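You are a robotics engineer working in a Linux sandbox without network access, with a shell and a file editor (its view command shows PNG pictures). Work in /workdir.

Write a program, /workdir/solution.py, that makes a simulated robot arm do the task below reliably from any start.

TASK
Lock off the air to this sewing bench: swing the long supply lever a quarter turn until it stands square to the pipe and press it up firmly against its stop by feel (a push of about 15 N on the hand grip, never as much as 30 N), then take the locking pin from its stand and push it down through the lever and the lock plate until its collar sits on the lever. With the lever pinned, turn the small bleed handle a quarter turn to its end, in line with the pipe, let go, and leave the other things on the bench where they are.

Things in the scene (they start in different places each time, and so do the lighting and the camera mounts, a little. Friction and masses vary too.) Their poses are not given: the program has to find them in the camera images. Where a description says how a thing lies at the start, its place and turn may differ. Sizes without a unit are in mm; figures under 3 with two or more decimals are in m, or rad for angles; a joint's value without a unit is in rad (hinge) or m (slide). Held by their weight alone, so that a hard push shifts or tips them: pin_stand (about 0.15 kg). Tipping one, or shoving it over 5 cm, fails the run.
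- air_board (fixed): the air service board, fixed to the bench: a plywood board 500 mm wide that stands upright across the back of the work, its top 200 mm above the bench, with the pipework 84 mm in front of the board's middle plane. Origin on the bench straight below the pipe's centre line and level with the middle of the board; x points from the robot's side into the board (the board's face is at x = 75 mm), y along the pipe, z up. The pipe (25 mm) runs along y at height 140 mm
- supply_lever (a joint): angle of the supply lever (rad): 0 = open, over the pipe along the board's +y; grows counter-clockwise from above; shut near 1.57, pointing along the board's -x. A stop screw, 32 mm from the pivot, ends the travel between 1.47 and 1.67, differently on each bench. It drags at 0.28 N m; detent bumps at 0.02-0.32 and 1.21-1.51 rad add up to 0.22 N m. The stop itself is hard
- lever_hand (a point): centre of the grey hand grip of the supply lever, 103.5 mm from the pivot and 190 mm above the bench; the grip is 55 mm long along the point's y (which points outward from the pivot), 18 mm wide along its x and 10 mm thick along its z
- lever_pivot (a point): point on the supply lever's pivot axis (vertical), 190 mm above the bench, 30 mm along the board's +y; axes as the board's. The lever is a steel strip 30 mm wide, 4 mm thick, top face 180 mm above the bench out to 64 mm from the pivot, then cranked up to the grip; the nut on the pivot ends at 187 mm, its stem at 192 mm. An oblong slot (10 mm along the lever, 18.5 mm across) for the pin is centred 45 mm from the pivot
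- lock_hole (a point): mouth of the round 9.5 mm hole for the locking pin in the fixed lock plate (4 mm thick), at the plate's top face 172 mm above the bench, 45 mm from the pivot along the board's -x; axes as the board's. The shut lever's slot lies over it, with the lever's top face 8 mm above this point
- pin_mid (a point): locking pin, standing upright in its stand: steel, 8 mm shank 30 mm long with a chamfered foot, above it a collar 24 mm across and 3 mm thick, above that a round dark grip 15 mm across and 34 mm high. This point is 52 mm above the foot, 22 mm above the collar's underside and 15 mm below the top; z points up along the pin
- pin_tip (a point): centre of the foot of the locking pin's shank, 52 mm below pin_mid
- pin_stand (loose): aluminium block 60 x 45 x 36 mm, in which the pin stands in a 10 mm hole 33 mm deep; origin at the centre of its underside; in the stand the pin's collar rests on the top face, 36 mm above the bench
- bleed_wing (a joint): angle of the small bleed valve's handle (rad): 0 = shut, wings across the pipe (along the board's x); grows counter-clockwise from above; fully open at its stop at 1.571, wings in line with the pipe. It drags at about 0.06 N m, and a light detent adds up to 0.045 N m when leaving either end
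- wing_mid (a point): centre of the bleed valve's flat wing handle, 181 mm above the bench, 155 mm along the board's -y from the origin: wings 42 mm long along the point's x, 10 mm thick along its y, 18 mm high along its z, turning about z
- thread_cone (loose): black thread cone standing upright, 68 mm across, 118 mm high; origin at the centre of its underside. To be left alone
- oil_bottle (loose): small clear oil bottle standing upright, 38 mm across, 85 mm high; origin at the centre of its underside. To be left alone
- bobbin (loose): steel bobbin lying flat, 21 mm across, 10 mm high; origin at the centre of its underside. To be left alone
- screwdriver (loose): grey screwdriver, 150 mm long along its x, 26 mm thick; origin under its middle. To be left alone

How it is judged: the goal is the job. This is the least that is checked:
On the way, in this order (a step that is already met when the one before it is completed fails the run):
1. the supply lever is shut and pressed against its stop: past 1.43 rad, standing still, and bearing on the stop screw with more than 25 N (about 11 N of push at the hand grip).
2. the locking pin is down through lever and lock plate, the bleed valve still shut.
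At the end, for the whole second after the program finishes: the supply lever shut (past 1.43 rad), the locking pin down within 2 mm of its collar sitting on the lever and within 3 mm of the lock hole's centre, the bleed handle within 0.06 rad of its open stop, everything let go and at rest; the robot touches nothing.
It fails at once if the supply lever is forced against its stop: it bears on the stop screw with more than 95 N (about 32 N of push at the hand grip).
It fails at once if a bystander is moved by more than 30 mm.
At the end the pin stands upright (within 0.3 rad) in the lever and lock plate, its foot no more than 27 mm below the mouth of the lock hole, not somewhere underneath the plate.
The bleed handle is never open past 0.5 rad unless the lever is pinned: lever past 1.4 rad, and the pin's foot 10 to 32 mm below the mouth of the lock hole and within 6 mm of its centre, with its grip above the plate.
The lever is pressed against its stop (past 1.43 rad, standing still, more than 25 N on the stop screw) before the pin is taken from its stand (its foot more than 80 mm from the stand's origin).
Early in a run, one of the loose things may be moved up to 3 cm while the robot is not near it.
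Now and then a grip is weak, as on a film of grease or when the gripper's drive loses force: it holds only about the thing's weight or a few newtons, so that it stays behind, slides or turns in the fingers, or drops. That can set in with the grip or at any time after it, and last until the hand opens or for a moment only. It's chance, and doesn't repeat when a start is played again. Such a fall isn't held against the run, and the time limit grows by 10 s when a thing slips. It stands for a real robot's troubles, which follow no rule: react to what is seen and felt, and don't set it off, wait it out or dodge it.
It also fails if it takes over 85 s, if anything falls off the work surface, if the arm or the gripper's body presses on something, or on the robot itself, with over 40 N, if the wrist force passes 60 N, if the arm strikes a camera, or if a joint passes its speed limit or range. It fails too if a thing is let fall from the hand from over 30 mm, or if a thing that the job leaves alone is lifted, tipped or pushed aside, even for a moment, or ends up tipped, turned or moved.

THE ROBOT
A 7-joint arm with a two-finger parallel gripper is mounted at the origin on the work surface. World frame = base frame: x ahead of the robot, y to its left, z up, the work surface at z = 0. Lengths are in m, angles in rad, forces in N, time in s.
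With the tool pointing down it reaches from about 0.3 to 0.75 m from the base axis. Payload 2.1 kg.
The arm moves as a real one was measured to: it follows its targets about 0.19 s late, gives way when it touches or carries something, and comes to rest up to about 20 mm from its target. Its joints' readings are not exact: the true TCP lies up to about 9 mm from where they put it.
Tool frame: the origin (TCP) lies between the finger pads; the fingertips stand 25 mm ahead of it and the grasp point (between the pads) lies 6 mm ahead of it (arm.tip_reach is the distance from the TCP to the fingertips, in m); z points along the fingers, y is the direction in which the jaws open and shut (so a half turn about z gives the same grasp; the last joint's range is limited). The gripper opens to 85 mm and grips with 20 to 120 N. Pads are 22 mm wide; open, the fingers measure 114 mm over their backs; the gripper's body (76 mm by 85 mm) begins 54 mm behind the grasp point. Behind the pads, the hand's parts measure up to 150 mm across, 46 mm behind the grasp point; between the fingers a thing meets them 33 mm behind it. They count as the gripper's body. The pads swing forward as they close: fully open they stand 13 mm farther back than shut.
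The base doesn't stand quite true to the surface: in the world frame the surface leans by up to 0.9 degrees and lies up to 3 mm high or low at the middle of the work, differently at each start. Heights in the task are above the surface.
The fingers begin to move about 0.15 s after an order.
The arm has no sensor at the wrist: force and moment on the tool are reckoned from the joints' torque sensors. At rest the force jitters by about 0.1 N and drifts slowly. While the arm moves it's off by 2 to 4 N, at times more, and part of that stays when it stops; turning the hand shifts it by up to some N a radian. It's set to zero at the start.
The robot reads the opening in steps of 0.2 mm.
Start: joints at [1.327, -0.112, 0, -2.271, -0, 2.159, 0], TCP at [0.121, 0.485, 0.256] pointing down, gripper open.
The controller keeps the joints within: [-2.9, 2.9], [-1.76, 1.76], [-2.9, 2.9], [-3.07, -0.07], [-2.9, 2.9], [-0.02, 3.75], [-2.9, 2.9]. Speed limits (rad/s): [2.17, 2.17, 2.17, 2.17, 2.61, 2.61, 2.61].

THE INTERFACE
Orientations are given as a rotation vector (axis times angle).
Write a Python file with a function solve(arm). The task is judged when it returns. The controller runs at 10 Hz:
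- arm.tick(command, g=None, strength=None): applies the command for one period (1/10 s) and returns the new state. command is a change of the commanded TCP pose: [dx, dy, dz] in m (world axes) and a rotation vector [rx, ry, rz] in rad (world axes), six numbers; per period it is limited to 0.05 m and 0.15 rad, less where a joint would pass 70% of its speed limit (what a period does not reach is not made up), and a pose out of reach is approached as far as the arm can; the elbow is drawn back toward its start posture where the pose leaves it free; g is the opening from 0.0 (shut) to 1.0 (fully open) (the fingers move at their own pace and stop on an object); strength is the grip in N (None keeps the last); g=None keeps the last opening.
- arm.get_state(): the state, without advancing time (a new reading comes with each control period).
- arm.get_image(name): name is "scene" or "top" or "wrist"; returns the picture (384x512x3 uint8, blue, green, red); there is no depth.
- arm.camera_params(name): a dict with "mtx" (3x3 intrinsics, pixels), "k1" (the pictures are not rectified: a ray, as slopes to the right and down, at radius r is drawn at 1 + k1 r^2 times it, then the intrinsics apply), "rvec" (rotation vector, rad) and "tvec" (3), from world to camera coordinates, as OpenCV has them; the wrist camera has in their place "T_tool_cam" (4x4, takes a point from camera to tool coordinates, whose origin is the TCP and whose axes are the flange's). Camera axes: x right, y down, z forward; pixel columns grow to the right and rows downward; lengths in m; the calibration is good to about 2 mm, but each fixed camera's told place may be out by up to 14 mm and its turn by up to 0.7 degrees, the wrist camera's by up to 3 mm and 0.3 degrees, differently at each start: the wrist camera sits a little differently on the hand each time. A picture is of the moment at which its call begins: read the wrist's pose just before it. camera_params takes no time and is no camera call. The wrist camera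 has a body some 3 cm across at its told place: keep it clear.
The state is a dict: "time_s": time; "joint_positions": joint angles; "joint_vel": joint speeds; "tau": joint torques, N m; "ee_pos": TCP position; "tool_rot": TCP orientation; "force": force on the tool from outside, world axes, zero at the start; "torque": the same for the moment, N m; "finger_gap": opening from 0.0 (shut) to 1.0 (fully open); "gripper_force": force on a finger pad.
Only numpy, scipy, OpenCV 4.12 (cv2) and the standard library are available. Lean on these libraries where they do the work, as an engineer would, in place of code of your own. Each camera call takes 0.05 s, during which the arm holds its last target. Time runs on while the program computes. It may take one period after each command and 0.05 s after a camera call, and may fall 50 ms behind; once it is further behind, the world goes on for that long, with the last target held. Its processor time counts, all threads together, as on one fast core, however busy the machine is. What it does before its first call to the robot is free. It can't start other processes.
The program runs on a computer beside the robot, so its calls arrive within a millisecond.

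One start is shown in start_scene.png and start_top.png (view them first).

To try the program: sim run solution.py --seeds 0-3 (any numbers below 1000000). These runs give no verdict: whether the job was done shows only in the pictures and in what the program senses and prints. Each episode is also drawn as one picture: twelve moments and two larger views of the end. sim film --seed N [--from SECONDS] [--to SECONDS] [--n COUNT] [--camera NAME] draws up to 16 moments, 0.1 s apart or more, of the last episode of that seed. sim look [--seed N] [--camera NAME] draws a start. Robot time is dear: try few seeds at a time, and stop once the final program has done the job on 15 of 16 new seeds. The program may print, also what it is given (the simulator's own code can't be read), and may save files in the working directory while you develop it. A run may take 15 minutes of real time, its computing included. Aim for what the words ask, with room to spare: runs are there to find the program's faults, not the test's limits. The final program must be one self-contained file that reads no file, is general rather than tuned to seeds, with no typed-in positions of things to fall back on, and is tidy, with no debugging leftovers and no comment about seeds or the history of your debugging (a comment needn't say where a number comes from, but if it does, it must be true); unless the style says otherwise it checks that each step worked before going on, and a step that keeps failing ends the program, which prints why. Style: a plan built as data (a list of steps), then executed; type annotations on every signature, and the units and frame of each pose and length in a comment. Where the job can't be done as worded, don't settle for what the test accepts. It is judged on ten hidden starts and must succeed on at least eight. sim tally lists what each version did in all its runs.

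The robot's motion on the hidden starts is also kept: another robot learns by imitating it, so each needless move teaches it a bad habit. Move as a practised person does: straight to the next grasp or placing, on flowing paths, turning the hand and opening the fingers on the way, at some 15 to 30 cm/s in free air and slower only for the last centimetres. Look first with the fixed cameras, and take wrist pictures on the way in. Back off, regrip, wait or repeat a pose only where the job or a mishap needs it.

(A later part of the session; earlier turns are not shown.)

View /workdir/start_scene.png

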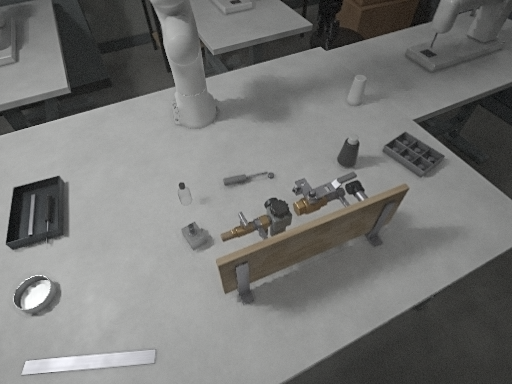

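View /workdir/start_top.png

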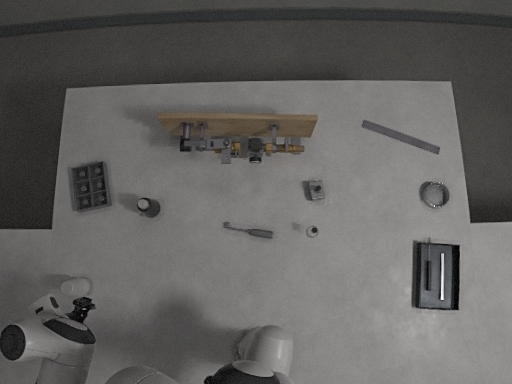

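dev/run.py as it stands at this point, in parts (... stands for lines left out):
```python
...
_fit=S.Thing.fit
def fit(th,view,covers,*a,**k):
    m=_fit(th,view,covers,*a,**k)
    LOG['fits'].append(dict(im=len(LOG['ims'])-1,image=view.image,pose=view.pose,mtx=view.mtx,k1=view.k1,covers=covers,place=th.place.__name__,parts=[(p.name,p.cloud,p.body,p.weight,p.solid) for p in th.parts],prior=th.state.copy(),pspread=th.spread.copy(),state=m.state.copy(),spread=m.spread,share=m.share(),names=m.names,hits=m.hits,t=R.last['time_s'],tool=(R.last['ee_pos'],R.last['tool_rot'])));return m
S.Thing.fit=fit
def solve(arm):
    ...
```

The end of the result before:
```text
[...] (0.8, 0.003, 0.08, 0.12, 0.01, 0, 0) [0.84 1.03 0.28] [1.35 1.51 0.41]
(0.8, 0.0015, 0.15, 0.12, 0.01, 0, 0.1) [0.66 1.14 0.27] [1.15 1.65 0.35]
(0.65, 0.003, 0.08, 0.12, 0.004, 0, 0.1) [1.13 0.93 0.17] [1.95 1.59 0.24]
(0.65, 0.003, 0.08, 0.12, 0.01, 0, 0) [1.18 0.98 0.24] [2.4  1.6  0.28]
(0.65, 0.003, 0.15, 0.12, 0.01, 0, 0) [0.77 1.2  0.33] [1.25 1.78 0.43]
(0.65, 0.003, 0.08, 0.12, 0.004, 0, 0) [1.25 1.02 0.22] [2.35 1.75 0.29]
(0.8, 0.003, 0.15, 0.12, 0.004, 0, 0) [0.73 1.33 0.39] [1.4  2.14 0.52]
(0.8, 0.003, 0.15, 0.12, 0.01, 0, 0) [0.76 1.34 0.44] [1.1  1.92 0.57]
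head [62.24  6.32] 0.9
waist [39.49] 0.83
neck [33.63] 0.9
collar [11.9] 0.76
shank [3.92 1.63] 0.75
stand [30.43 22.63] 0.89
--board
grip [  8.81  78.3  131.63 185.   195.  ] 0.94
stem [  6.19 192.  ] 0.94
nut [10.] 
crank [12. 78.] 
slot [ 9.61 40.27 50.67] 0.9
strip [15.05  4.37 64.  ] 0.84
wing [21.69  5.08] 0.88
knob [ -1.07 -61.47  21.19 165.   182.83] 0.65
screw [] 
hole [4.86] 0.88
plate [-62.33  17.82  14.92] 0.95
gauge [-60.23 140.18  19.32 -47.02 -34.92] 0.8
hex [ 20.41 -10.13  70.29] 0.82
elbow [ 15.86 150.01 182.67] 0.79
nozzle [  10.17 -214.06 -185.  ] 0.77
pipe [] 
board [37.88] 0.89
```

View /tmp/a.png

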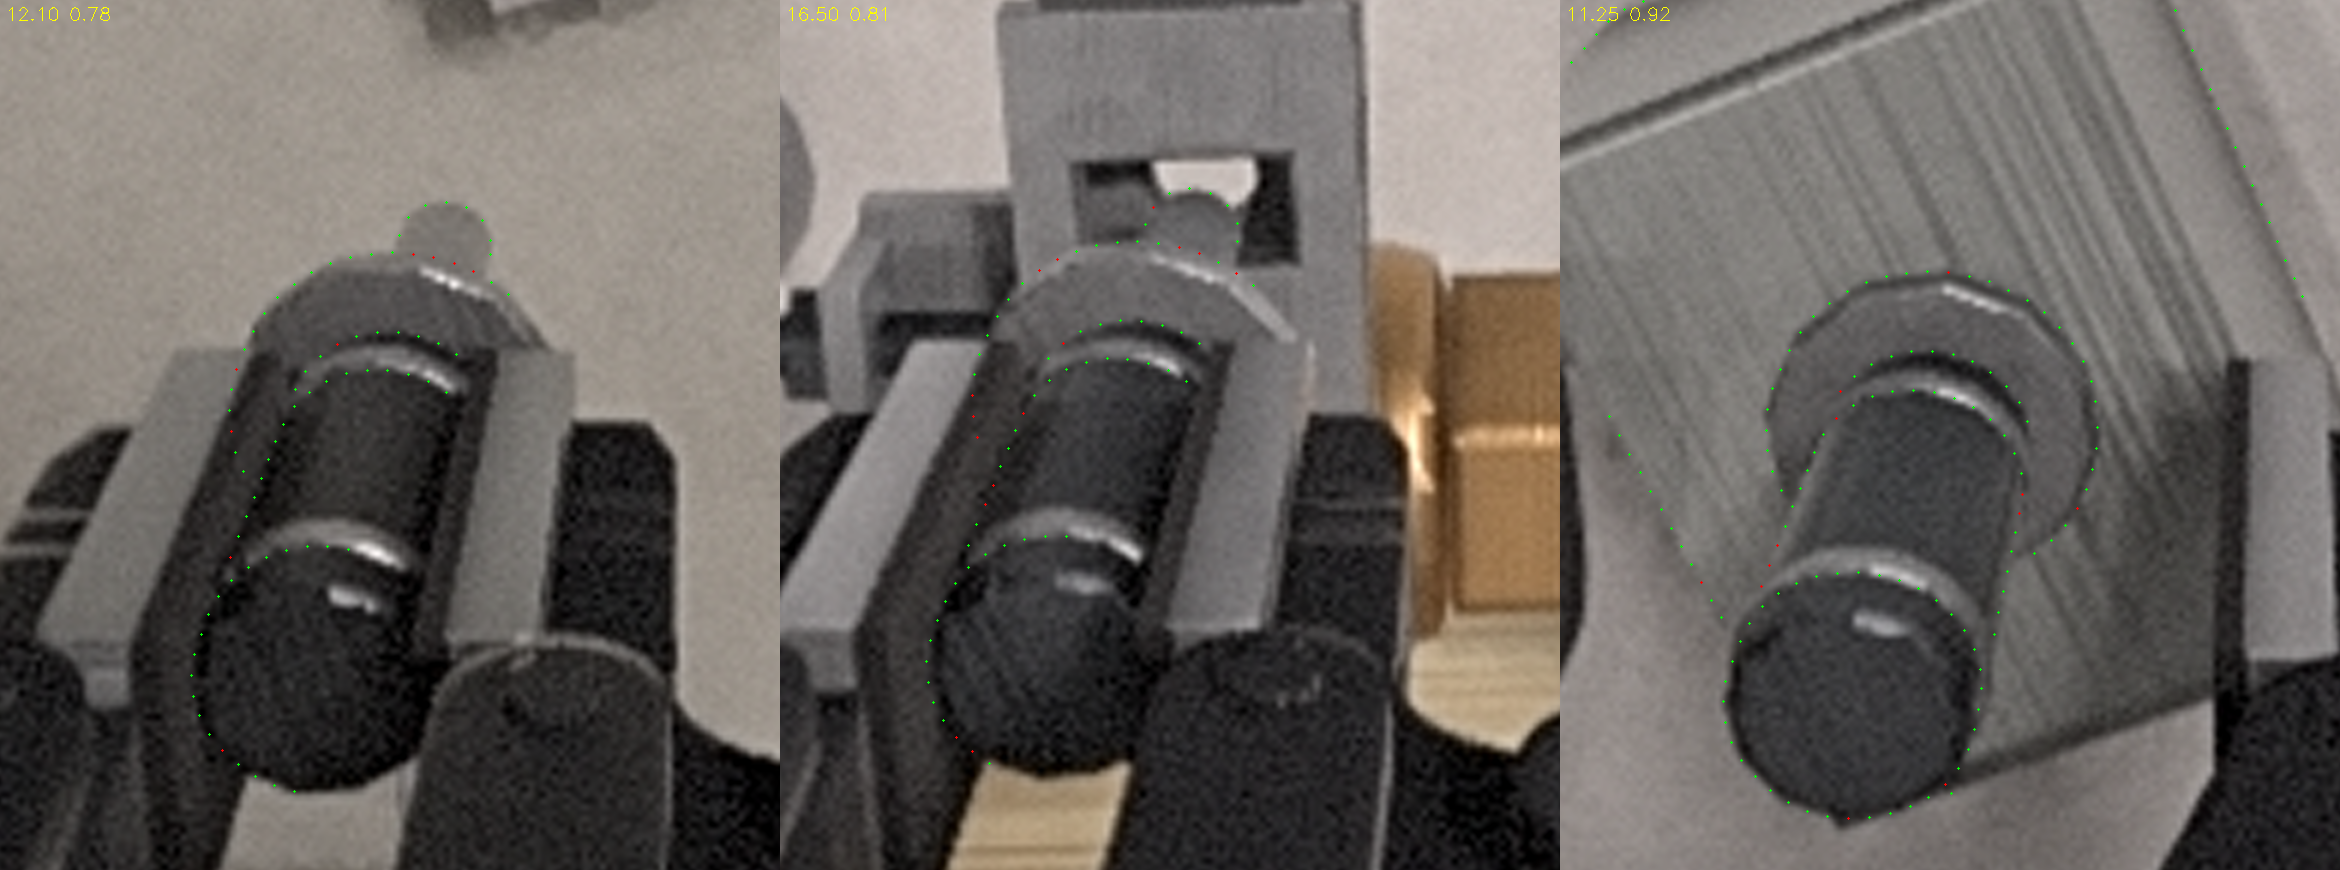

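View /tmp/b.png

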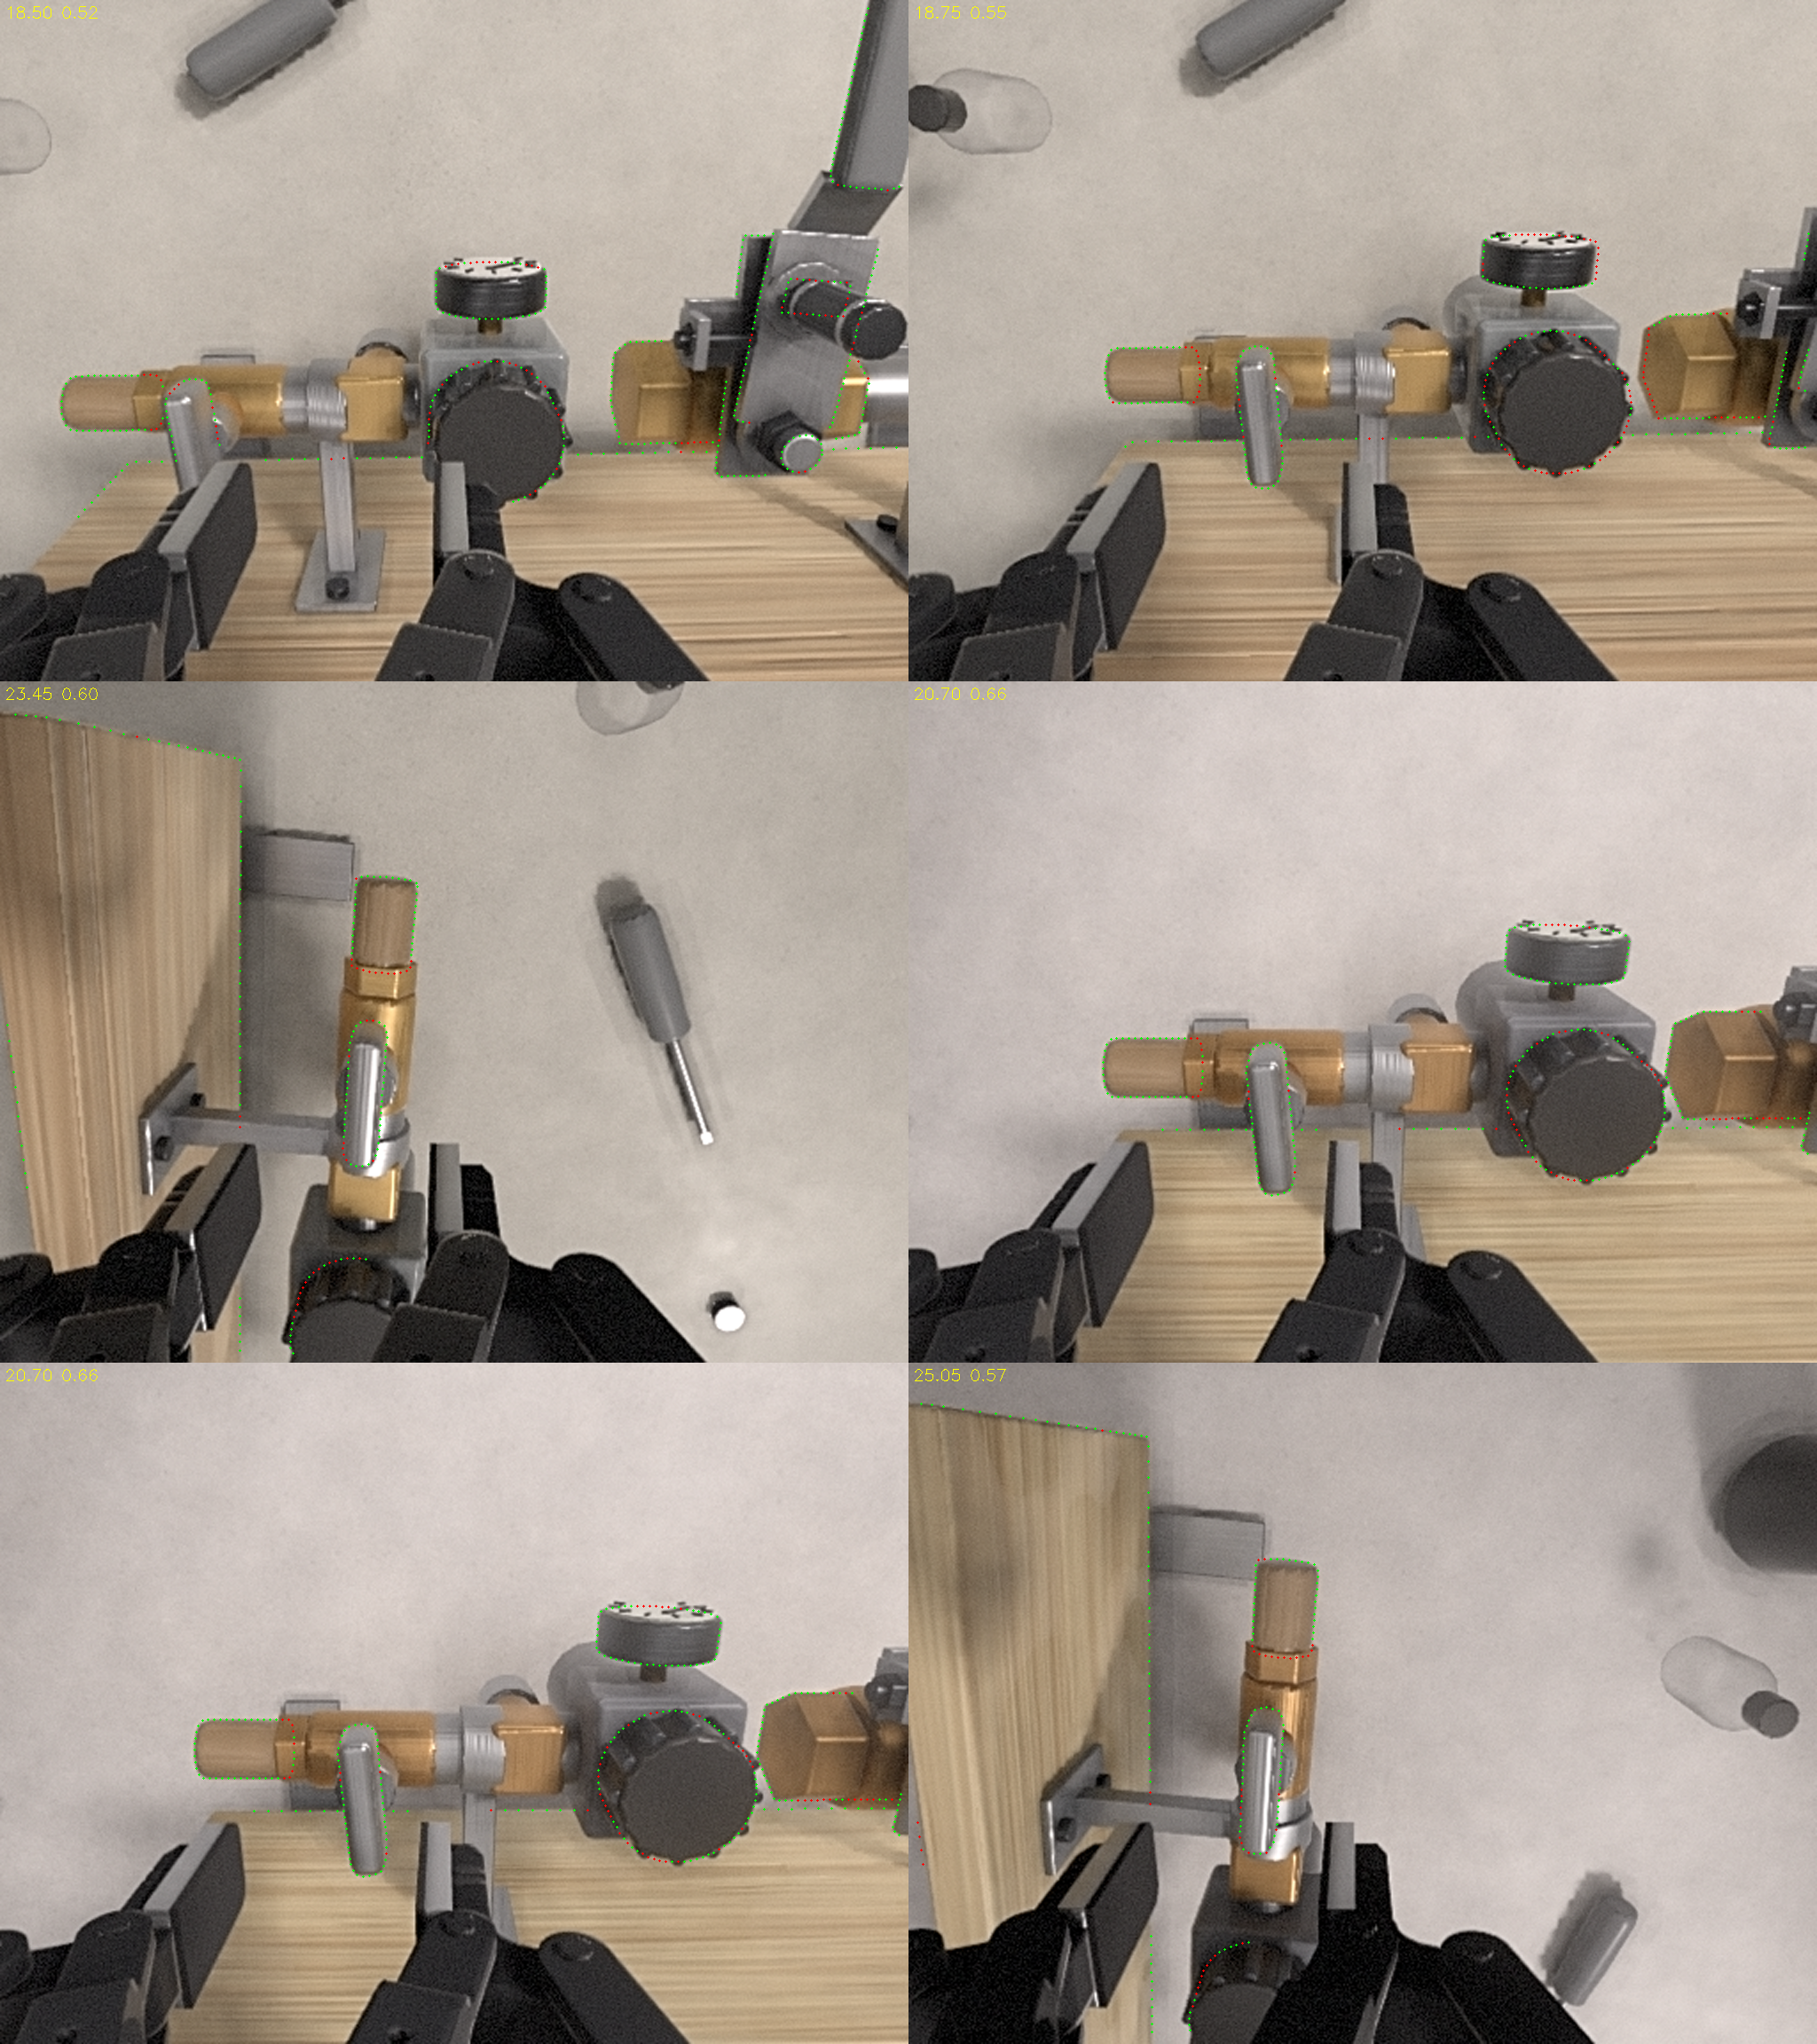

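```bash
cd /workdir; python3 - <<'E'
s=open('solution.py').read()
def rep(a,b,new):
    global s
    i=s.index(a);j=s.index(b,i) if b else len(s);s=s[:i]+new+s[j:]
def sub(a,b):
    global s
    assert a in s,a
    s=s.replace(a,b)
sub("(41, 200)), weight=0.4","(38, 200)), weight=0.4");sub("(77, 131), (185","(78, 131.4), (185")
sub("20.8, (165, 184)), weight=0.3","21, (165, 183)), weight=0.15");sub("(-60.3, 141.4), 19.2, (-47.1, -35.3)","(-60.2, 140.3), 19.3, (-47, -35)")
sub("(-10.3, 70)","(-10.2, 70.2)");sub("(149.7, 182)","(150, 182.4)")
sub('''    Part("nozzle", cylinder(1, (0, 140), 10, (-215.4, -185)), weight=0.5),
    Part("pipe", cylinder(1, (0, 140), 18, (-185, 175)), weight=0),
''','''    Part("pipe", cylinder(1, (0, 140), 16, (-187, 175)), weight=0),
    Part("nozzle", cylinder(1, (0, 140), 10, (-214.3, -183))),
''')
rep("PIN_PARTS = (","PAD_PARTS",'''PIN_PARTS = (  # the grip is split at its two bright rings
    Part("pin", np.vstack([cylinder(2, (0, 0), 7.4, (62.2, 65.5)), cylinder(2, (0, 0), 6.3, (67,))])),
    Part("pin", cylinder(2, (0, 0), 7.4, (39.5, 60))),
    Part("pin", cylinder(2, (0, 0), 7.4, (33.5, 38))),
    Part("pin", cylinder(2, (0, 0), 11.9, (30, 33))),
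    Part("shank", np.vstack([cylinder(2, (0, 0), 4, (1.5, 30)), cylinder(2, (0, 0), 2.5, (0,))]), weight=3),
)
STAND_PARTS = (*PIN_PARTS[:-1], Part("stand", box((-30.3, 30.3), (-22.6, 22.6), (-6, 30), fillet=1), 1, 0.5))
''')
sub('''    names: Array  # the part that each visible outline point belongs to
    hits: Array   # whether an edge was found at it
''','''    line: Outline
    hits: Array  # whether an edge was found at each outline point
''')
sub('''        hits = self.hits[np.isin(self.names, names)] if names else self.hits
        return float(hits.mean()) if len(hits) >= 8 else 0.0
''','''        weights = self.line.weights * (np.isin(self.line.names, names) if names else 1)
        return float(weights @ self.hits / weights.sum()) if np.count_nonzero(weights) >= 8 else 0.0
''')
sub("return Match(self.state, self.spread, np.zeros(0, str), np.zeros(0, bool))","return Match(self.state, self.spread, line, np.zeros(len(line.points), bool))")
sub("np.diag(covariance)), line.names,","np.diag(covariance)), line,")
rep("JOINT_STIFFNESS =","\n\ndef jacobian",'''JOINT_STIFFNESS = np.diag([70.0, 52, 82, 36, 52, 54, 16])     # N m/rad
TOOL_STIFFNESS = np.diag([400.0, 400, 400, 13, 13, 13])       # N/m, N m/rad
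FRICTION = np.array([0.55, 1.3, 0.62, 1.2, 0.85, 1.8, 0.56])  # N m
BIAS = np.array([0, 0.27, 0, 0.52, 0, 0.38, -0.07])           # N m
SAG = 1.9                                                     # N, downward at the TCP
''')
sub('''        self.aim, self.period = self.stance(), TICK
''','''        self.aim = self.target = self.stance()
        self.period = TICK
''')
sub('''        to_go = inverse @ np.r_[target[:3] - tcp, twist - np.clip(twist, -0.004, 0.004)] - 0.12 * speeds
        way = np.clip(to_go / (0.0015 if free else 0.008), -1, 1)
''','''        ahead, self.target = 2 * target[:3] - self.target[:3], target
        to_go = inverse @ np.r_[ahead - tcp, twist - np.clip(twist, -0.006, 0.006)] - 0.12 * speeds
        way = np.clip(to_go / (0.002 if free else 0.008), -1, 1)
''')
sub("0.07 * FRICTION * way","0.08 * FRICTION * way")
rep("# ---------------------------------------------------------------- the job",None,'''# ---------------------------------------------------------------- the job

HANDLE_LEVEL = 0.202  # m, board z of the TCP holding the lever or the wing
CLEAR = 0.036         # m above that, where the fingertips pass over all of the board
OVER_THINGS = 0.140   # m over the bench, where nothing loose reaches
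PIN_HOLD = 0.062      # m, pin z of the TCP holding the pin
PIN_GRIP = 50.0       # N
PRESS = 16.0          # N, at the lever's hand grip
LEVER_DRAG = 3.0      # N, at the lever's hand grip

# Standard deviations of the board's state (m, rad): before a wrist picture, and as it seems
# to drift per 3 cm that the tool travels, the joints' readings being inexact.
BOARD_DOUBT = np.array([0.02, 0.02, 0.008, 0.007, 0.007, 0.015, 0.04, 0.04])
BOARD_DRIFT = np.array([0.0007, 0.0007, 0.0005, 0.0015, 0.0015, 0.002, 0.002, 0.005])
# The same for the held pin's state: as gripped, between pictures, and after a slip.
PIN_DOUBT = np.array([0.0012, 0.0005, 0.001, 0.02, 0.005])
PIN_DRIFT = np.array([0.0001, 0.0001, 0.0003, 0.002, 0.001])
PIN_SLIP = np.array([0.0015, 0.0003, 0.010, 0.15, 0.003])
# Where to try the pin's foot, in turn, should it not go in: m, along the board's x and y from the hole.
PROBES = MM * np.array([(0, 0), (1.5, 0), (-1.5, 0), (0, 1.5), (0, -1.5), (3, 0), (-3, 0), (4.5, 0), (-4.5, 0)])


class Job:
    """What is known of the bench, and the steps that change it."""

    def __init__(self, arm: Any) -> None:
        self.hand = Hand(arm)
        self.board: Thing
        self.top_board: Array     # the board's state as the top camera put it
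        self.stands: list[Array]  # the stand's possible states as the top camera put them, best first
        self.stand: Thing
        self.pin: Thing           # in the tool frame, while it is held
        self.pinned = False
        self.photo_time = -1.0    # s, of the last wrist picture
        self.board_seen_from = self.hand.stance()

    # -- looking

    def due(self, interval: float) -> bool:
        """Whether an interval (s) has passed since the last wrist picture; if so, one is counted as taken."""
        if self.hand.state["time_s"] - self.photo_time < interval - 0.01:
            return False
        self.photo_time = self.hand.state["time_s"]
        return True

    def covers(self) -> list[Array]:
        """Point clouds (m, world) of the fingers, and of the pin once it sits in the lever."""
        covers = finger_covers(self.hand.pose(), self.hand.gap())
        if self.pinned:
            covers += [apply(self.board.poses()[0], SEAT + part.cloud) for part in PIN_PARTS[:-1]]
        return covers

    def track_board(self, view: View, covers: Sequence[Array]) -> Match:
        """Refit the board to a wrist picture, searching about if the plain fit is poor."""
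        board, stance = self.board, self.hand.stance()
        travel = np.linalg.norm((stance - self.board_seen_from) * [1, 1, 1, 0.1, 0.3, 0.3])
        board.spread = np.hypot(board.spread, BOARD_DRIFT * min(travel / 0.03, 4.0))
        self.board_seen_from = stance
        match = board.fit(view, covers)
        if not board.sightings or match.share() < 0.7:
            span = (0.008, 0.008, 0.0) if board.sightings else (0.034, 0.034, 0.006)
            other = board.fit(view, covers, start=board.search(view, covers, span, 0.002))
            match = max(match, other, key=Match.share)
        if match.share() > 0.6 and (match.line.names != "plank").sum() > (40 if board.sightings else 100):
            board.accept(match, 0.4 * BOARD_DRIFT)
        return match

    def survey(self) -> None:
        """Find the board and the stand with the fixed cameras, and the wrist camera's seat from the pads."""
        hand = self.hand
        top, scene, wrist = hand.fixed_photo("top"), hand.fixed_photo("scene"), hand.photo()
        self.top_board, aside = find_board(top, scene)
        self.board = Thing(BOARD_PARTS, place_board, (self.top_board + aside) / 2, BOARD_DOUBT)
        ahead = top.mask([box((260, 700), (-500, 500), (60,))])  # mm, world
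        pipework = top.mask([apply(place_board(self.top_board)[0], np.vstack(
            [PLANK.cloud, box((-18, 18), (-215, 185), (125, 190)), box((-58,), (15, 45), (172,))]))])
        self.stands = find_stands(top, ahead > pipework, 0.0)
        if not self.stands:
            raise StepFailed("no pin stand in the top picture")
        wrist.pose = hand.camera
        pads = Thing(PAD_PARTS, place_pads, np.zeros(3), np.full(3, 0.003))
        match = pads.fit(wrist, [], start=pads.search(wrist, [], (0.004, 0.004, 0.002), 0.0007))
        if match.share() < 0.6:
            raise StepFailed("the finger pads are not to be made out in the wrist picture")
        hand.camera = transform(-match.state) @ hand.camera

    # -- shared moves

    def bench(self) -> float:
        """The bench's world z (m) under the board."""
        return self.board.state[2] - LEVER_TOP

    def lift_clear(self, watch: Optional[Callable[[], None]] = None) -> None:
        """Rise straight up, if need be, until the fingertips pass over all of the board."""
        rise = self.bench() + HANDLE_LEVEL + CLEAR - self.hand.aim[2]
        if rise > 0:
            above = raised(self.hand.aim, rise)
            self.hand.move(lambda: above, min(NEAR + rise, FAST), watch)

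    def route(self, low: Goal, high: Goal, points: Array) -> tuple[Goal, Goal]:
        """Corners of the shortest clear way between a stance down by the bench and one up over the board.

        The way runs straight up from the low stance to the first corner, aslant to the second, and
        level to the high stance; points (m, tool frame) are what has to be kept clear.
        """
        def corners(level: float, share: float) -> tuple[Goal, Goal]:
            def over() -> Array:
                return raised(low(), level - low()[2])

            def brow() -> Array:
                return high() + share * (raised(low(), high()[2] - low()[2]) - high())
            return over, brow

        lowest = self.bench() + OVER_THINGS - attitude(low()).apply(points)[:, 2].min()
        for level in np.linspace(lowest, high()[2], 3, endpoint=False):
            for share in (0.0, 0.25, 0.5):
                over, brow = corners(level, share)
                if clearance(self.board.poses()[0], over(), brow(), points) > 0.010:
                    return over, brow
        return corners(high()[2], 0.5)

    def straddle(self, goal: Goal, opening: float) -> None:
        """Come down with the fingers at an opening (m) on either side of a handle at the goal stance."""
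        hand, seen = self.hand, self.board.sightings

        def watch() -> None:
            if np.linalg.norm((goal() - hand.stance())[:3]) < 0.14 and self.due(0.25):
                self.track_board(hand.photo(), self.covers())

        self.lift_clear()
        hand.opening = opening
        far = np.linalg.norm((goal() - hand.aim)[:2])
        hand.move(lambda: raised(goal(), CLEAR + min(0.12 * far, 0.055)), FAST, watch)
        hand.reach(lambda: raised(goal(), CLEAR), 0.015, 0.06, watch)
        for _ in range(8):
            if self.board.sightings > seen:
                break
            hand.move(lambda: raised(goal(), CLEAR), NEAR, watch)
        else:
            raise StepFailed("the wrist camera does not make out the board")
        hand.move(goal, NEAR, watch, guard=12.0)
        if not hand.reach(goal, 0.003, 0.010, watch):
            raise StepFailed("the hand did not get down to the handle")

    def let_go(self) -> None:
        """After a failed step: stop, and open the fingers where they are."""
        self.hand.halt()
        self.hand.grip(0.042)

    # -- the lever

    def at_lever(self, angle: float) -> Array:
        """The stance that holds the lever's hand grip at a lever angle (rad)."""
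        lever = self.board.poses()[0] @ transform(PIVOT, angle * UP)
        return np.r_[apply(lever, [0, LEVER_ARM, HANDLE_LEVEL]), self.board.state[YAW] + angle - np.pi / 2, 0, 0]

    def feel_lever(self) -> tuple[float, float]:
        """The hand's angle about the pivot (rad), and the raw reading of its push to shut (N at the hand grip)."""
        board, state = self.board.poses()[0], self.hand.state
        x, y, _ = apply(np.linalg.inv(board) @ self.hand.pose(), 0.012 * UP) - PIVOT
        moment = np.cross(state["ee_pos"] - apply(board, PIVOT), state["force"]) + state["torque"]
        return np.arctan2(-x, y), -moment[2] / LEVER_ARM

    def shut_lever(self) -> None:
        """Swing the lever round, feel for its stop and press it there.

        The jaws stay a little wider than the grip, so that the wrist feels the push alone. As the
        reading's zero wanders with the hand's turn, it is taken from the last of the free swing.
        """
        hand, board = self.hand, self.board
        self.straddle(lambda: self.at_lever(board.state[LEVER_ANGLE]), 0.050)
        hand.grip(0.0225, 60.0)
        lead, (angle, reading) = board.state[LEVER_ANGLE], self.feel_lever()
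        swinging, push, held = [reading + LEVER_DRAG], LEVER_DRAG, 0
        for _ in range(100):
            before, (angle, reading) = angle, self.feel_lever()
            felt, still = reading - np.median(swinging[-4:]) + LEVER_DRAG, angle - before < 0.005
            held = held + 1 if still and felt > PRESS - 1.5 else 0
            if held == 5 or felt > 25.0:
                break
            if angle - before > 0.015 and felt < 9.0:
                swinging.append(reading)
            lead = min(lead + TICK * TURN_RATE, max(angle + 0.09, 1.51))
            if (still and lead > angle + 0.06) or felt > PRESS:
                push += np.clip(0.25 * (PRESS - felt), -4.0, 2.0)
            elif not still:
                push = max(push - 1.0, LEVER_DRAG)
            heading = board.state[YAW] + angle
            along = -np.array([np.cos(heading), np.sin(heading), 0])
            hand.step(self.at_lever(lead), False, push * along)
        hand.halt()
        for share in (0.6, 0.2):
            hand.step(hand.aim, False, share * felt * along)
        hand.grip(0.045)
        given = reading - self.feel_lever()[1]
        board.state[LEVER_ANGLE], board.spread[LEVER_ANGLE] = angle - 0.01, 0.04
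        if angle < 1.44 or given < 12.5 or held < 5:
            raise StepFailed(f"the lever stands at {angle:.2f} rad after a push of {given:.0f} N")
        print(f"lever pressed against its stop at {angle:.2f} rad with {given:.0f} N")

    # -- the pin

    def watch_stand(self) -> None:
        """Track the pin in its stand, first seeking it around where it is thought to be."""
        stand = self.stand
        if np.linalg.norm(stand.state[:2] - self.hand.state["ee_pos"][:2]) > 0.12 or not self.due(0.25):
            return
        view, covers = self.hand.photo(), self.covers()
        matches = [stand.fit(view, covers)] if stand.sightings else []
        if not matches or matches[0].share("pin") < 0.6:
            small = view.shrunk(np.linalg.norm(stand.state[:3] + 0.05 * UP - view.pose[:3, 3]) / view.mtx[0, 0] / 0.003)
            around = small.mask([stand.state[:3] + cylinder(2, (0, 0), 55, (55,))])
            for start in find_stands(small, around > small.mask(covers), stand.state[2] - 0.006)[:2]:
                start = stand.search(view, covers, (0.006, 0.006, 0), 0.001, start)
                matches.append(stand.fit(view, covers, (6, 4, 3, 2), start))
        match = max(matches, key=Match.share, default=None)
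        if match and match.share("pin") > 0.55 and match.share("stand") > 0.45:
            stand.accept(match, (0.001, 0.001, 0.0005, 0.01, 0, 0))

    def pin_grasp(self) -> Array:
        """Yaw, pitch and roll (rad) for taking the pin: the plainest that keeps the hand off the pipework."""
        def merit(angles: Array) -> float:
            stance = np.r_[self.stand.state[:3] + PIN_HOLD * UP, angles]
            room = clearance(self.board.poses()[0], stance, raised(stance, 0.14), HAND_POINTS)
            return min(room, 0.020) - 0.004 * abs(angles[0] - self.board.state[YAW]) + 0.02 * angles[1]
        options = [np.array([self.board.state[YAW] + turn, -lean, 0]) for lean in (0, 0.15, 0.3)
                   for turn in (0, 0.4, -0.4, 0.8, -0.8, 1.2, -1.2)]
        return options[0] if merit(options[0]) >= 0.020 else max(options, key=merit)

    def take_pin(self) -> None:
        """Go over the stand, making sure of it on the way, and grip the pin."""
        hand = self.hand
        if not self.stands:
            raise StepFailed("no place is left where the pin could be")
        shift = np.r_[self.board.state[:3] - self.top_board[:3], 0, 0, 0]
        stand = self.stand = Thing(STAND_PARTS, place_stand, self.stands[0] + shift,
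                                   np.array([0.03, 0.03, 0.005, 0.3, 0.0007, 0.0007]))
        angles = self.pin_grasp()

        def goal() -> Array:
            return np.r_[stand.state[:3] + PIN_HOLD * UP, angles]

        hand.opening = 0.045
        if np.linalg.norm((goal() - hand.aim)[:2]) > 0.03:
            self.lift_clear()
            start = hand.aim
            over, brow = self.route(goal, lambda: start, HAND_POINTS)
            hand.move(brow, FAST, self.watch_stand)
            hand.move(over, FAST, self.watch_stand)
        height = max(hand.aim[2] - goal()[2], 0.03)
        for _ in range(12):
            if stand.sightings:
                break
            hand.move(lambda: raised(goal(), height), NEAR, self.watch_stand)
        else:
            self.stands.pop(0)
            raise StepFailed("the pin is not in the place that was tried")
        angles = self.pin_grasp()
        hand.move(lambda: raised(goal(), 0.03), 0.7 * FAST, self.watch_stand)
        hand.reach(lambda: raised(goal(), 0.03), 0.008, 0.07, self.watch_stand)
        hand.move(goal, NEAR, self.watch_stand, guard=12.0)
        arrived = hand.reach(goal, 0.0015, 0.003, self.watch_stand)
        self.stands[0] = stand.state - shift
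        if not arrived:
            raise StepFailed("the hand did not get down to the pin")
        if abs(hand.grip(0.0, PIN_GRIP) - 0.014) > 0.003:
            raise StepFailed(f"the fingers closed to {hand.gap() / MM:.0f} mm, not on the pin")
        middle = apply(np.linalg.inv(hand.pose()), stand.state[:3] + 0.050 * UP) * [1, 0, 1]
        self.pin = Thing(PIN_PARTS, place_held_pin, np.r_[middle, hand.stance()[4], 0], PIN_DOUBT)

    def check_held(self) -> None:
        """Fail if the fingers have closed on nothing."""
        if self.hand.gap() < 0.010:
            raise StepFailed("the pin has slipped from the fingers")

    def track_pin(self, view: View) -> None:
        """Refit the held pin to a wrist picture, seeking it along the fingers if it seems to have slipped."""
        pin, world, view.pose = self.pin, view.pose, self.hand.camera
        covers = [box((-11, 11), (-21, -7), (-15, 24)), box((-19, 19), (-40, -6), (-40, -14))]  # the nearer finger
        match = pin.fit(view, covers)
        if match.share() < 0.62:
            loose = Thing(PIN_PARTS, place_held_pin, pin.state, np.hypot(pin.spread, PIN_SLIP))
            starts = [loose.search(view, covers, (0.003, 0, 0.018), 0.0005, pin.state + [0, 0, 0.008, turn, 0])
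                      for turn in (0, 0.2, -0.2)]
            slipped = max((loose.fit(view, covers, start=start) for start in starts), key=Match.share)
            if slipped.share() > match.share() + 0.1:
                match = slipped
        if match.share() > 0.55:
            pin.accept(match, PIN_DRIFT)
        view.pose = world

    def over_hole(self, height: float, probe: Any = (0, 0)) -> Array:
        """The stance that holds the pin upright with its foot at a height (m) and probe (m) from its seated place."""
        foot = apply(self.board.poses()[0], SEAT + np.r_[probe, height])
        stance = np.r_[foot, self.board.state[YAW], self.pin.state[3], 0]
        actual = stance + np.clip(self.hand.stance() - stance, -0.03, 0.03)
        stance[:3] -= attitude(actual).apply(self.pin.poses()[0][:3, 3])
        return stance

    def watch_pin(self) -> None:
        """Track the held pin, and the board once the hole is near."""
        self.check_held()
        near = np.linalg.norm((self.over_hole(SHANK) - self.hand.stance())[:3]) < 0.09
        if self.due(0.25 if near else 0.35):
            view = self.hand.photo()
            self.track_pin(view)
            if near:
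                pin = self.hand.pose() @ self.pin.poses()[0]
                self.track_board(view, self.covers() + [apply(pin, part.cloud) for part in PIN_PARTS])

    def draw_pin(self) -> None:
        """Start the pin up out of its stand; if the grip gives way meanwhile, set it down again."""
        hand, start = self.hand, self.hand.aim
        for rise in (0.006, 0.013, 0.021, 0.030):
            hand.step(raised(start, rise))
            if hand.state["gripper_force"] < 0.3 * PIN_GRIP:
                hand.halt()
                hand.reach(lambda: start, 0.003, 0.003, patience=1.0)
                raise StepFailed("the grip on the pin is weak")

    def carry_pin(self) -> None:
        """Bring the pin from its stand to just over the lever's slot."""
        hand, start = self.hand, self.hand.aim
        self.draw_pin()
        carried = np.vstack([HAND_POINTS, apply(self.pin.poses()[0], box((-6, 6), (-6, 6), (0, 30)))])
        over, brow = self.route(lambda: start, lambda: self.over_hole(SHANK + 0.032), carried)
        for corner in (over, brow, lambda: self.over_hole(SHANK + 0.032)):
            hand.move(corner, FAST, self.watch_pin)
        hand.reach(lambda: self.over_hole(SHANK + 0.026), 0.03, 0.05, self.watch_pin)
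        hand.move(lambda: self.over_hole(SHANK + 0.006), 0.08, self.watch_pin)

    def push_pin(self, probe: Array) -> float:
        """Line the pin up at a probe (m) and lower it until it meets something; returns its foot's height (m)."""
        hand, ceiling = self.hand, self.hand.aim[2]

        def hover() -> Array:
            stance = self.over_hole(SHANK + 0.004, probe)
            return raised(stance, min(ceiling - stance[2], 0.0))

        hand.reach(hover, 0.0007, 0.003, self.watch_pin, patience=2.5)
        calm = hand.state["force"][2]
        height = hand.aim[2] - self.over_hole(0.0)[2]
        for _ in range(50):
            self.check_held()
            actual, felt = hand.stance()[2] - self.over_hole(0.0)[2], hand.state["force"][2] - calm
            if felt > 5.0 or actual < -0.008:
                break
            entering = actual > 0.019
            height = max(height - TICK * (0.022 if entering else 0.04), actual - 0.014)
            hand.step(self.over_hole(height, probe), free=entering and felt < 2.5)
        return actual

    def insert_pin(self) -> None:
        """Push the pin down until its collar sits on the lever, and let go."""
        hand, seen = self.hand, self.board.sightings
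        for probe in PROBES:
            height = self.push_pin(probe)
            hand.halt()
            if height < 0.012:
                hand.grip(0.040)
                return
            print(f"the pin's foot caught {height / MM:.0f} mm above its seat")
            hand.move(lambda: self.over_hole(SHANK + 0.004, probe), NEAR, self.watch_pin)
        hand.move(lambda: self.over_hole(SHANK, probe), NEAR)
        raise GiveUp("the pin does not go into the hole")

    def pin_is_seated(self) -> bool:
        """Whether a wrist picture shows the pin down in the lever."""
        seat = apply(self.board.poses()[0], SEAT)
        pin = Thing(PIN_PARTS[:-1], place_stand, np.r_[seat, 0, 0, 0], np.array([0.0015, 0.0015, 0.003, 1, 1, 1]))
        view, covers = self.hand.photo(), self.covers()
        match = pin.fit(view, covers, start=pin.search(view, covers, (0.003, 0.003, 0), 0.0005))
        return match.share() > 0.55 and np.linalg.norm(match.state[:3] - seat) < 0.004

    def confirm_pin(self) -> None:
        """Rise off the pin, and see on the way that it sits in the lever."""
        def watch() -> None:
            self.pinned = self.pinned or (self.due(0.15) and self.pin_is_seated())

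        self.lift_clear(watch)
        above = raised(self.hand.aim, 0.008)
        for _ in range(6):
            self.hand.move(lambda: above, NEAR, watch)
            if self.pinned:
                print("pin seated")
                return
        raise StepFailed("the pin is not to be seen in the lever")

    # -- the bleed valve

    def at_wing(self, angle: float) -> Array:
        """The stance that holds the bleed handle at a wing angle (rad)."""
        return np.r_[apply(self.board.poses()[0], WING_AXIS + HANDLE_LEVEL * UP), self.board.state[YAW] + angle, 0, 0]

    def turn_wing(self) -> bool:
        """Turn the gripped bleed handle to its end; returns whether its stop was felt."""
        hand, board = self.hand, self.board
        lead, torques = board.state[WING_ANGLE], [hand.state["torque"][2]]
        for _ in range(40):
            angle = hand.stance()[3] - board.state[YAW]
            if angle > 1.48 and np.median(torques[-6:]) - torques[-1] > 0.22:
                return hand.gap() < 0.012
            if angle > 1.72:
                break
            lead = min(lead + TICK * TURN_RATE, max(angle + 0.10, 1.56))
            hand.step(self.at_wing(lead), free=False)
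            torques.append(hand.state["torque"][2])
        return False

    def open_bleed(self) -> None:
        """Turn the bleed handle until it is felt to stop, let go, rise clear and see how it stands."""
        hand, board = self.hand, self.board
        self.straddle(lambda: self.at_wing(board.state[WING_ANGLE]), 0.040)
        if abs(hand.grip(0.0, 30.0) - 0.010) > 0.004:
            raise StepFailed(f"the fingers closed to {hand.gap() / MM:.0f} mm, not on the bleed handle")
        stopped = self.turn_wing()
        self.let_go()
        above = raised(hand.aim, 0.045)
        hand.move(lambda: above, 1.3 * NEAR)
        hand.reach(lambda: above, 0.01, 0.012)
        view, covers = hand.photo(), self.covers()
        board.state[WING_ANGLE], board.spread[WING_ANGLE] = np.pi / 2, 0.5
        match = self.track_board(view, covers)
        if not stopped or match.share("wing") < 0.6:
            board.spread[WING_ANGLE] = 0.5
            starts = [np.r_[board.state[:WING_ANGLE], angle] for angle in np.linspace(0, np.pi / 2, 9)]
            match = max((board.fit(view, covers, start=start) for start in starts), key=lambda m: m.share("wing"))
        angle = board.state[WING_ANGLE] = match.state[WING_ANGLE]
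        if angle < np.pi / 2 - (0.1 if stopped else 0.035):
            raise StepFailed(f"the bleed handle stands at {angle:.2f} rad, short of its end")
        print(f"bleed handle at {angle:.2f} rad, its stop {'felt' if stopped else 'not felt'}")


# ---------------------------------------------------------------- the plan

@dataclass(frozen=True)
class Step:
    """One step of the plan."""
    name: str
    action: Callable[[Job], None]
    resume: str  # the step to go on from after this one has failed
    tries: int


PLAN = (
    Step("survey", Job.survey, "survey", 3),
    Step("shut the lever", Job.shut_lever, "shut the lever", 3),
    Step("take the pin", Job.take_pin, "take the pin", 4),
    Step("carry the pin", Job.carry_pin, "take the pin", 4),
    Step("insert the pin", Job.insert_pin, "confirm the pin", 3),
    Step("confirm the pin", Job.confirm_pin, "take the pin", 3),
    Step("open the bleed valve", Job.open_bleed, "open the bleed valve", 3),
)


def solve(arm: Any) -> None:
    """Carry out the plan, going back as it says when a step fails."""
    job, names, failures = Job(arm), [step.name for step in PLAN], Counter()
    position = 0
    while position < len(PLAN):
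        step = PLAN[position]
        try:
            step.action(job)
            position += 1
        except StepFailed as failure:
            failures[step.name] += 1
            print(f"{step.name}: {failure}")
            if isinstance(failure, GiveUp) or failures[step.name] == step.tries:
                print(f"giving up at the step '{step.name}'")
                return
            if position:
                job.let_go()
            position = names.index(step.resume)
''')
sub("import itertools\n","import itertools\nfrom collections import Counter\n")
sub('''    """A step's check did not hold."""
''','''    """A step's check did not hold."""


class GiveUp(StepFailed):
    """A step failed in a way that another try cannot mend."""
''')
sub("hand, seen = self.hand, self.board.sightings\n        for probe","hand = self.hand\n        for probe")
sub("(self.top_board + aside) / 2, BOARD_DOUBT)","(self.top_board + aside) / 2, BOARD_DOUBT.copy())")
open('solution.py','w').write(s)
E
sed -i 's/names=m.names/names=m.line.names/' dev/run.py
sim run dev/run.py --seeds 2,3,29,46
```

```text
seed 2: ran (25.6 s)
  peaks (forces smoothed over 0.04 s; joint_speed as a share of its limit): {'wrist_N': 12.45, 'joint_speed': 0.52}
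  printed:
    lever pressed against its stop at 1.54 rad with 14 N
    pin seated
    bleed handle at 1.56 rad, its stop felt
    /workdir/data/r_22153208.pkl
seed 3: ran (35.45 s)
  peaks (forces smoothed over 0.04 s; joint_speed as a share of its limit): {'wrist_N': 14.71, 'joint_speed': 0.53}
  printed:
    lever pressed against its stop at 1.60 rad with 16 N
    carry the pin: the grip on the pin is weak
    the pin's foot caught 21 mm above its seat
    pin seated
    bleed handle at 1.57 rad, its stop felt
    /workdir/data/r_22153525.pkl
seed 29: ran (29.05 s)
  peaks (forces smoothed over 0.04 s; joint_speed as a share of its limit): {'wrist_N': 14.29, 'joint_speed': 0.54}
  printed:
    lever pressed against its stop at 1.66 rad with 16 N
    take the pin: the hand did not get down to the pin
    pin seated
    bleed handle at 1.57 rad, its stop felt
    /workdir/data/r_22154201.pkl
seed 46: ran (25.25 s)
  peaks (forces smoothed over 0.04 s; joint_speed as a share of its limit): {'wrist_N': 14.43, 'joint_speed': 0.54}
  printed:
    lever pressed against its stop at 1.66 rad with 16 N
    take the pin: the hand did not get down to the pin
    take the pin: the pin is not in the place that was tried
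    take the pin: the pin is not in the place that was tried
    take the pin: the pin is not in the place that was tried
    giving up at the step 'take the pin'
    /workdir/data/r_22152134.pkl
seed 2 drawn, picture: /workdir/pics/film_11_2.png
seed 3 drawn, picture: /workdir/pics/film_11_3.png
seed 29 drawn, picture: /workdir/pics/film_11_29.png
seed 46 drawn, picture: /workdir/pics/film_11_46.png
4 run
```

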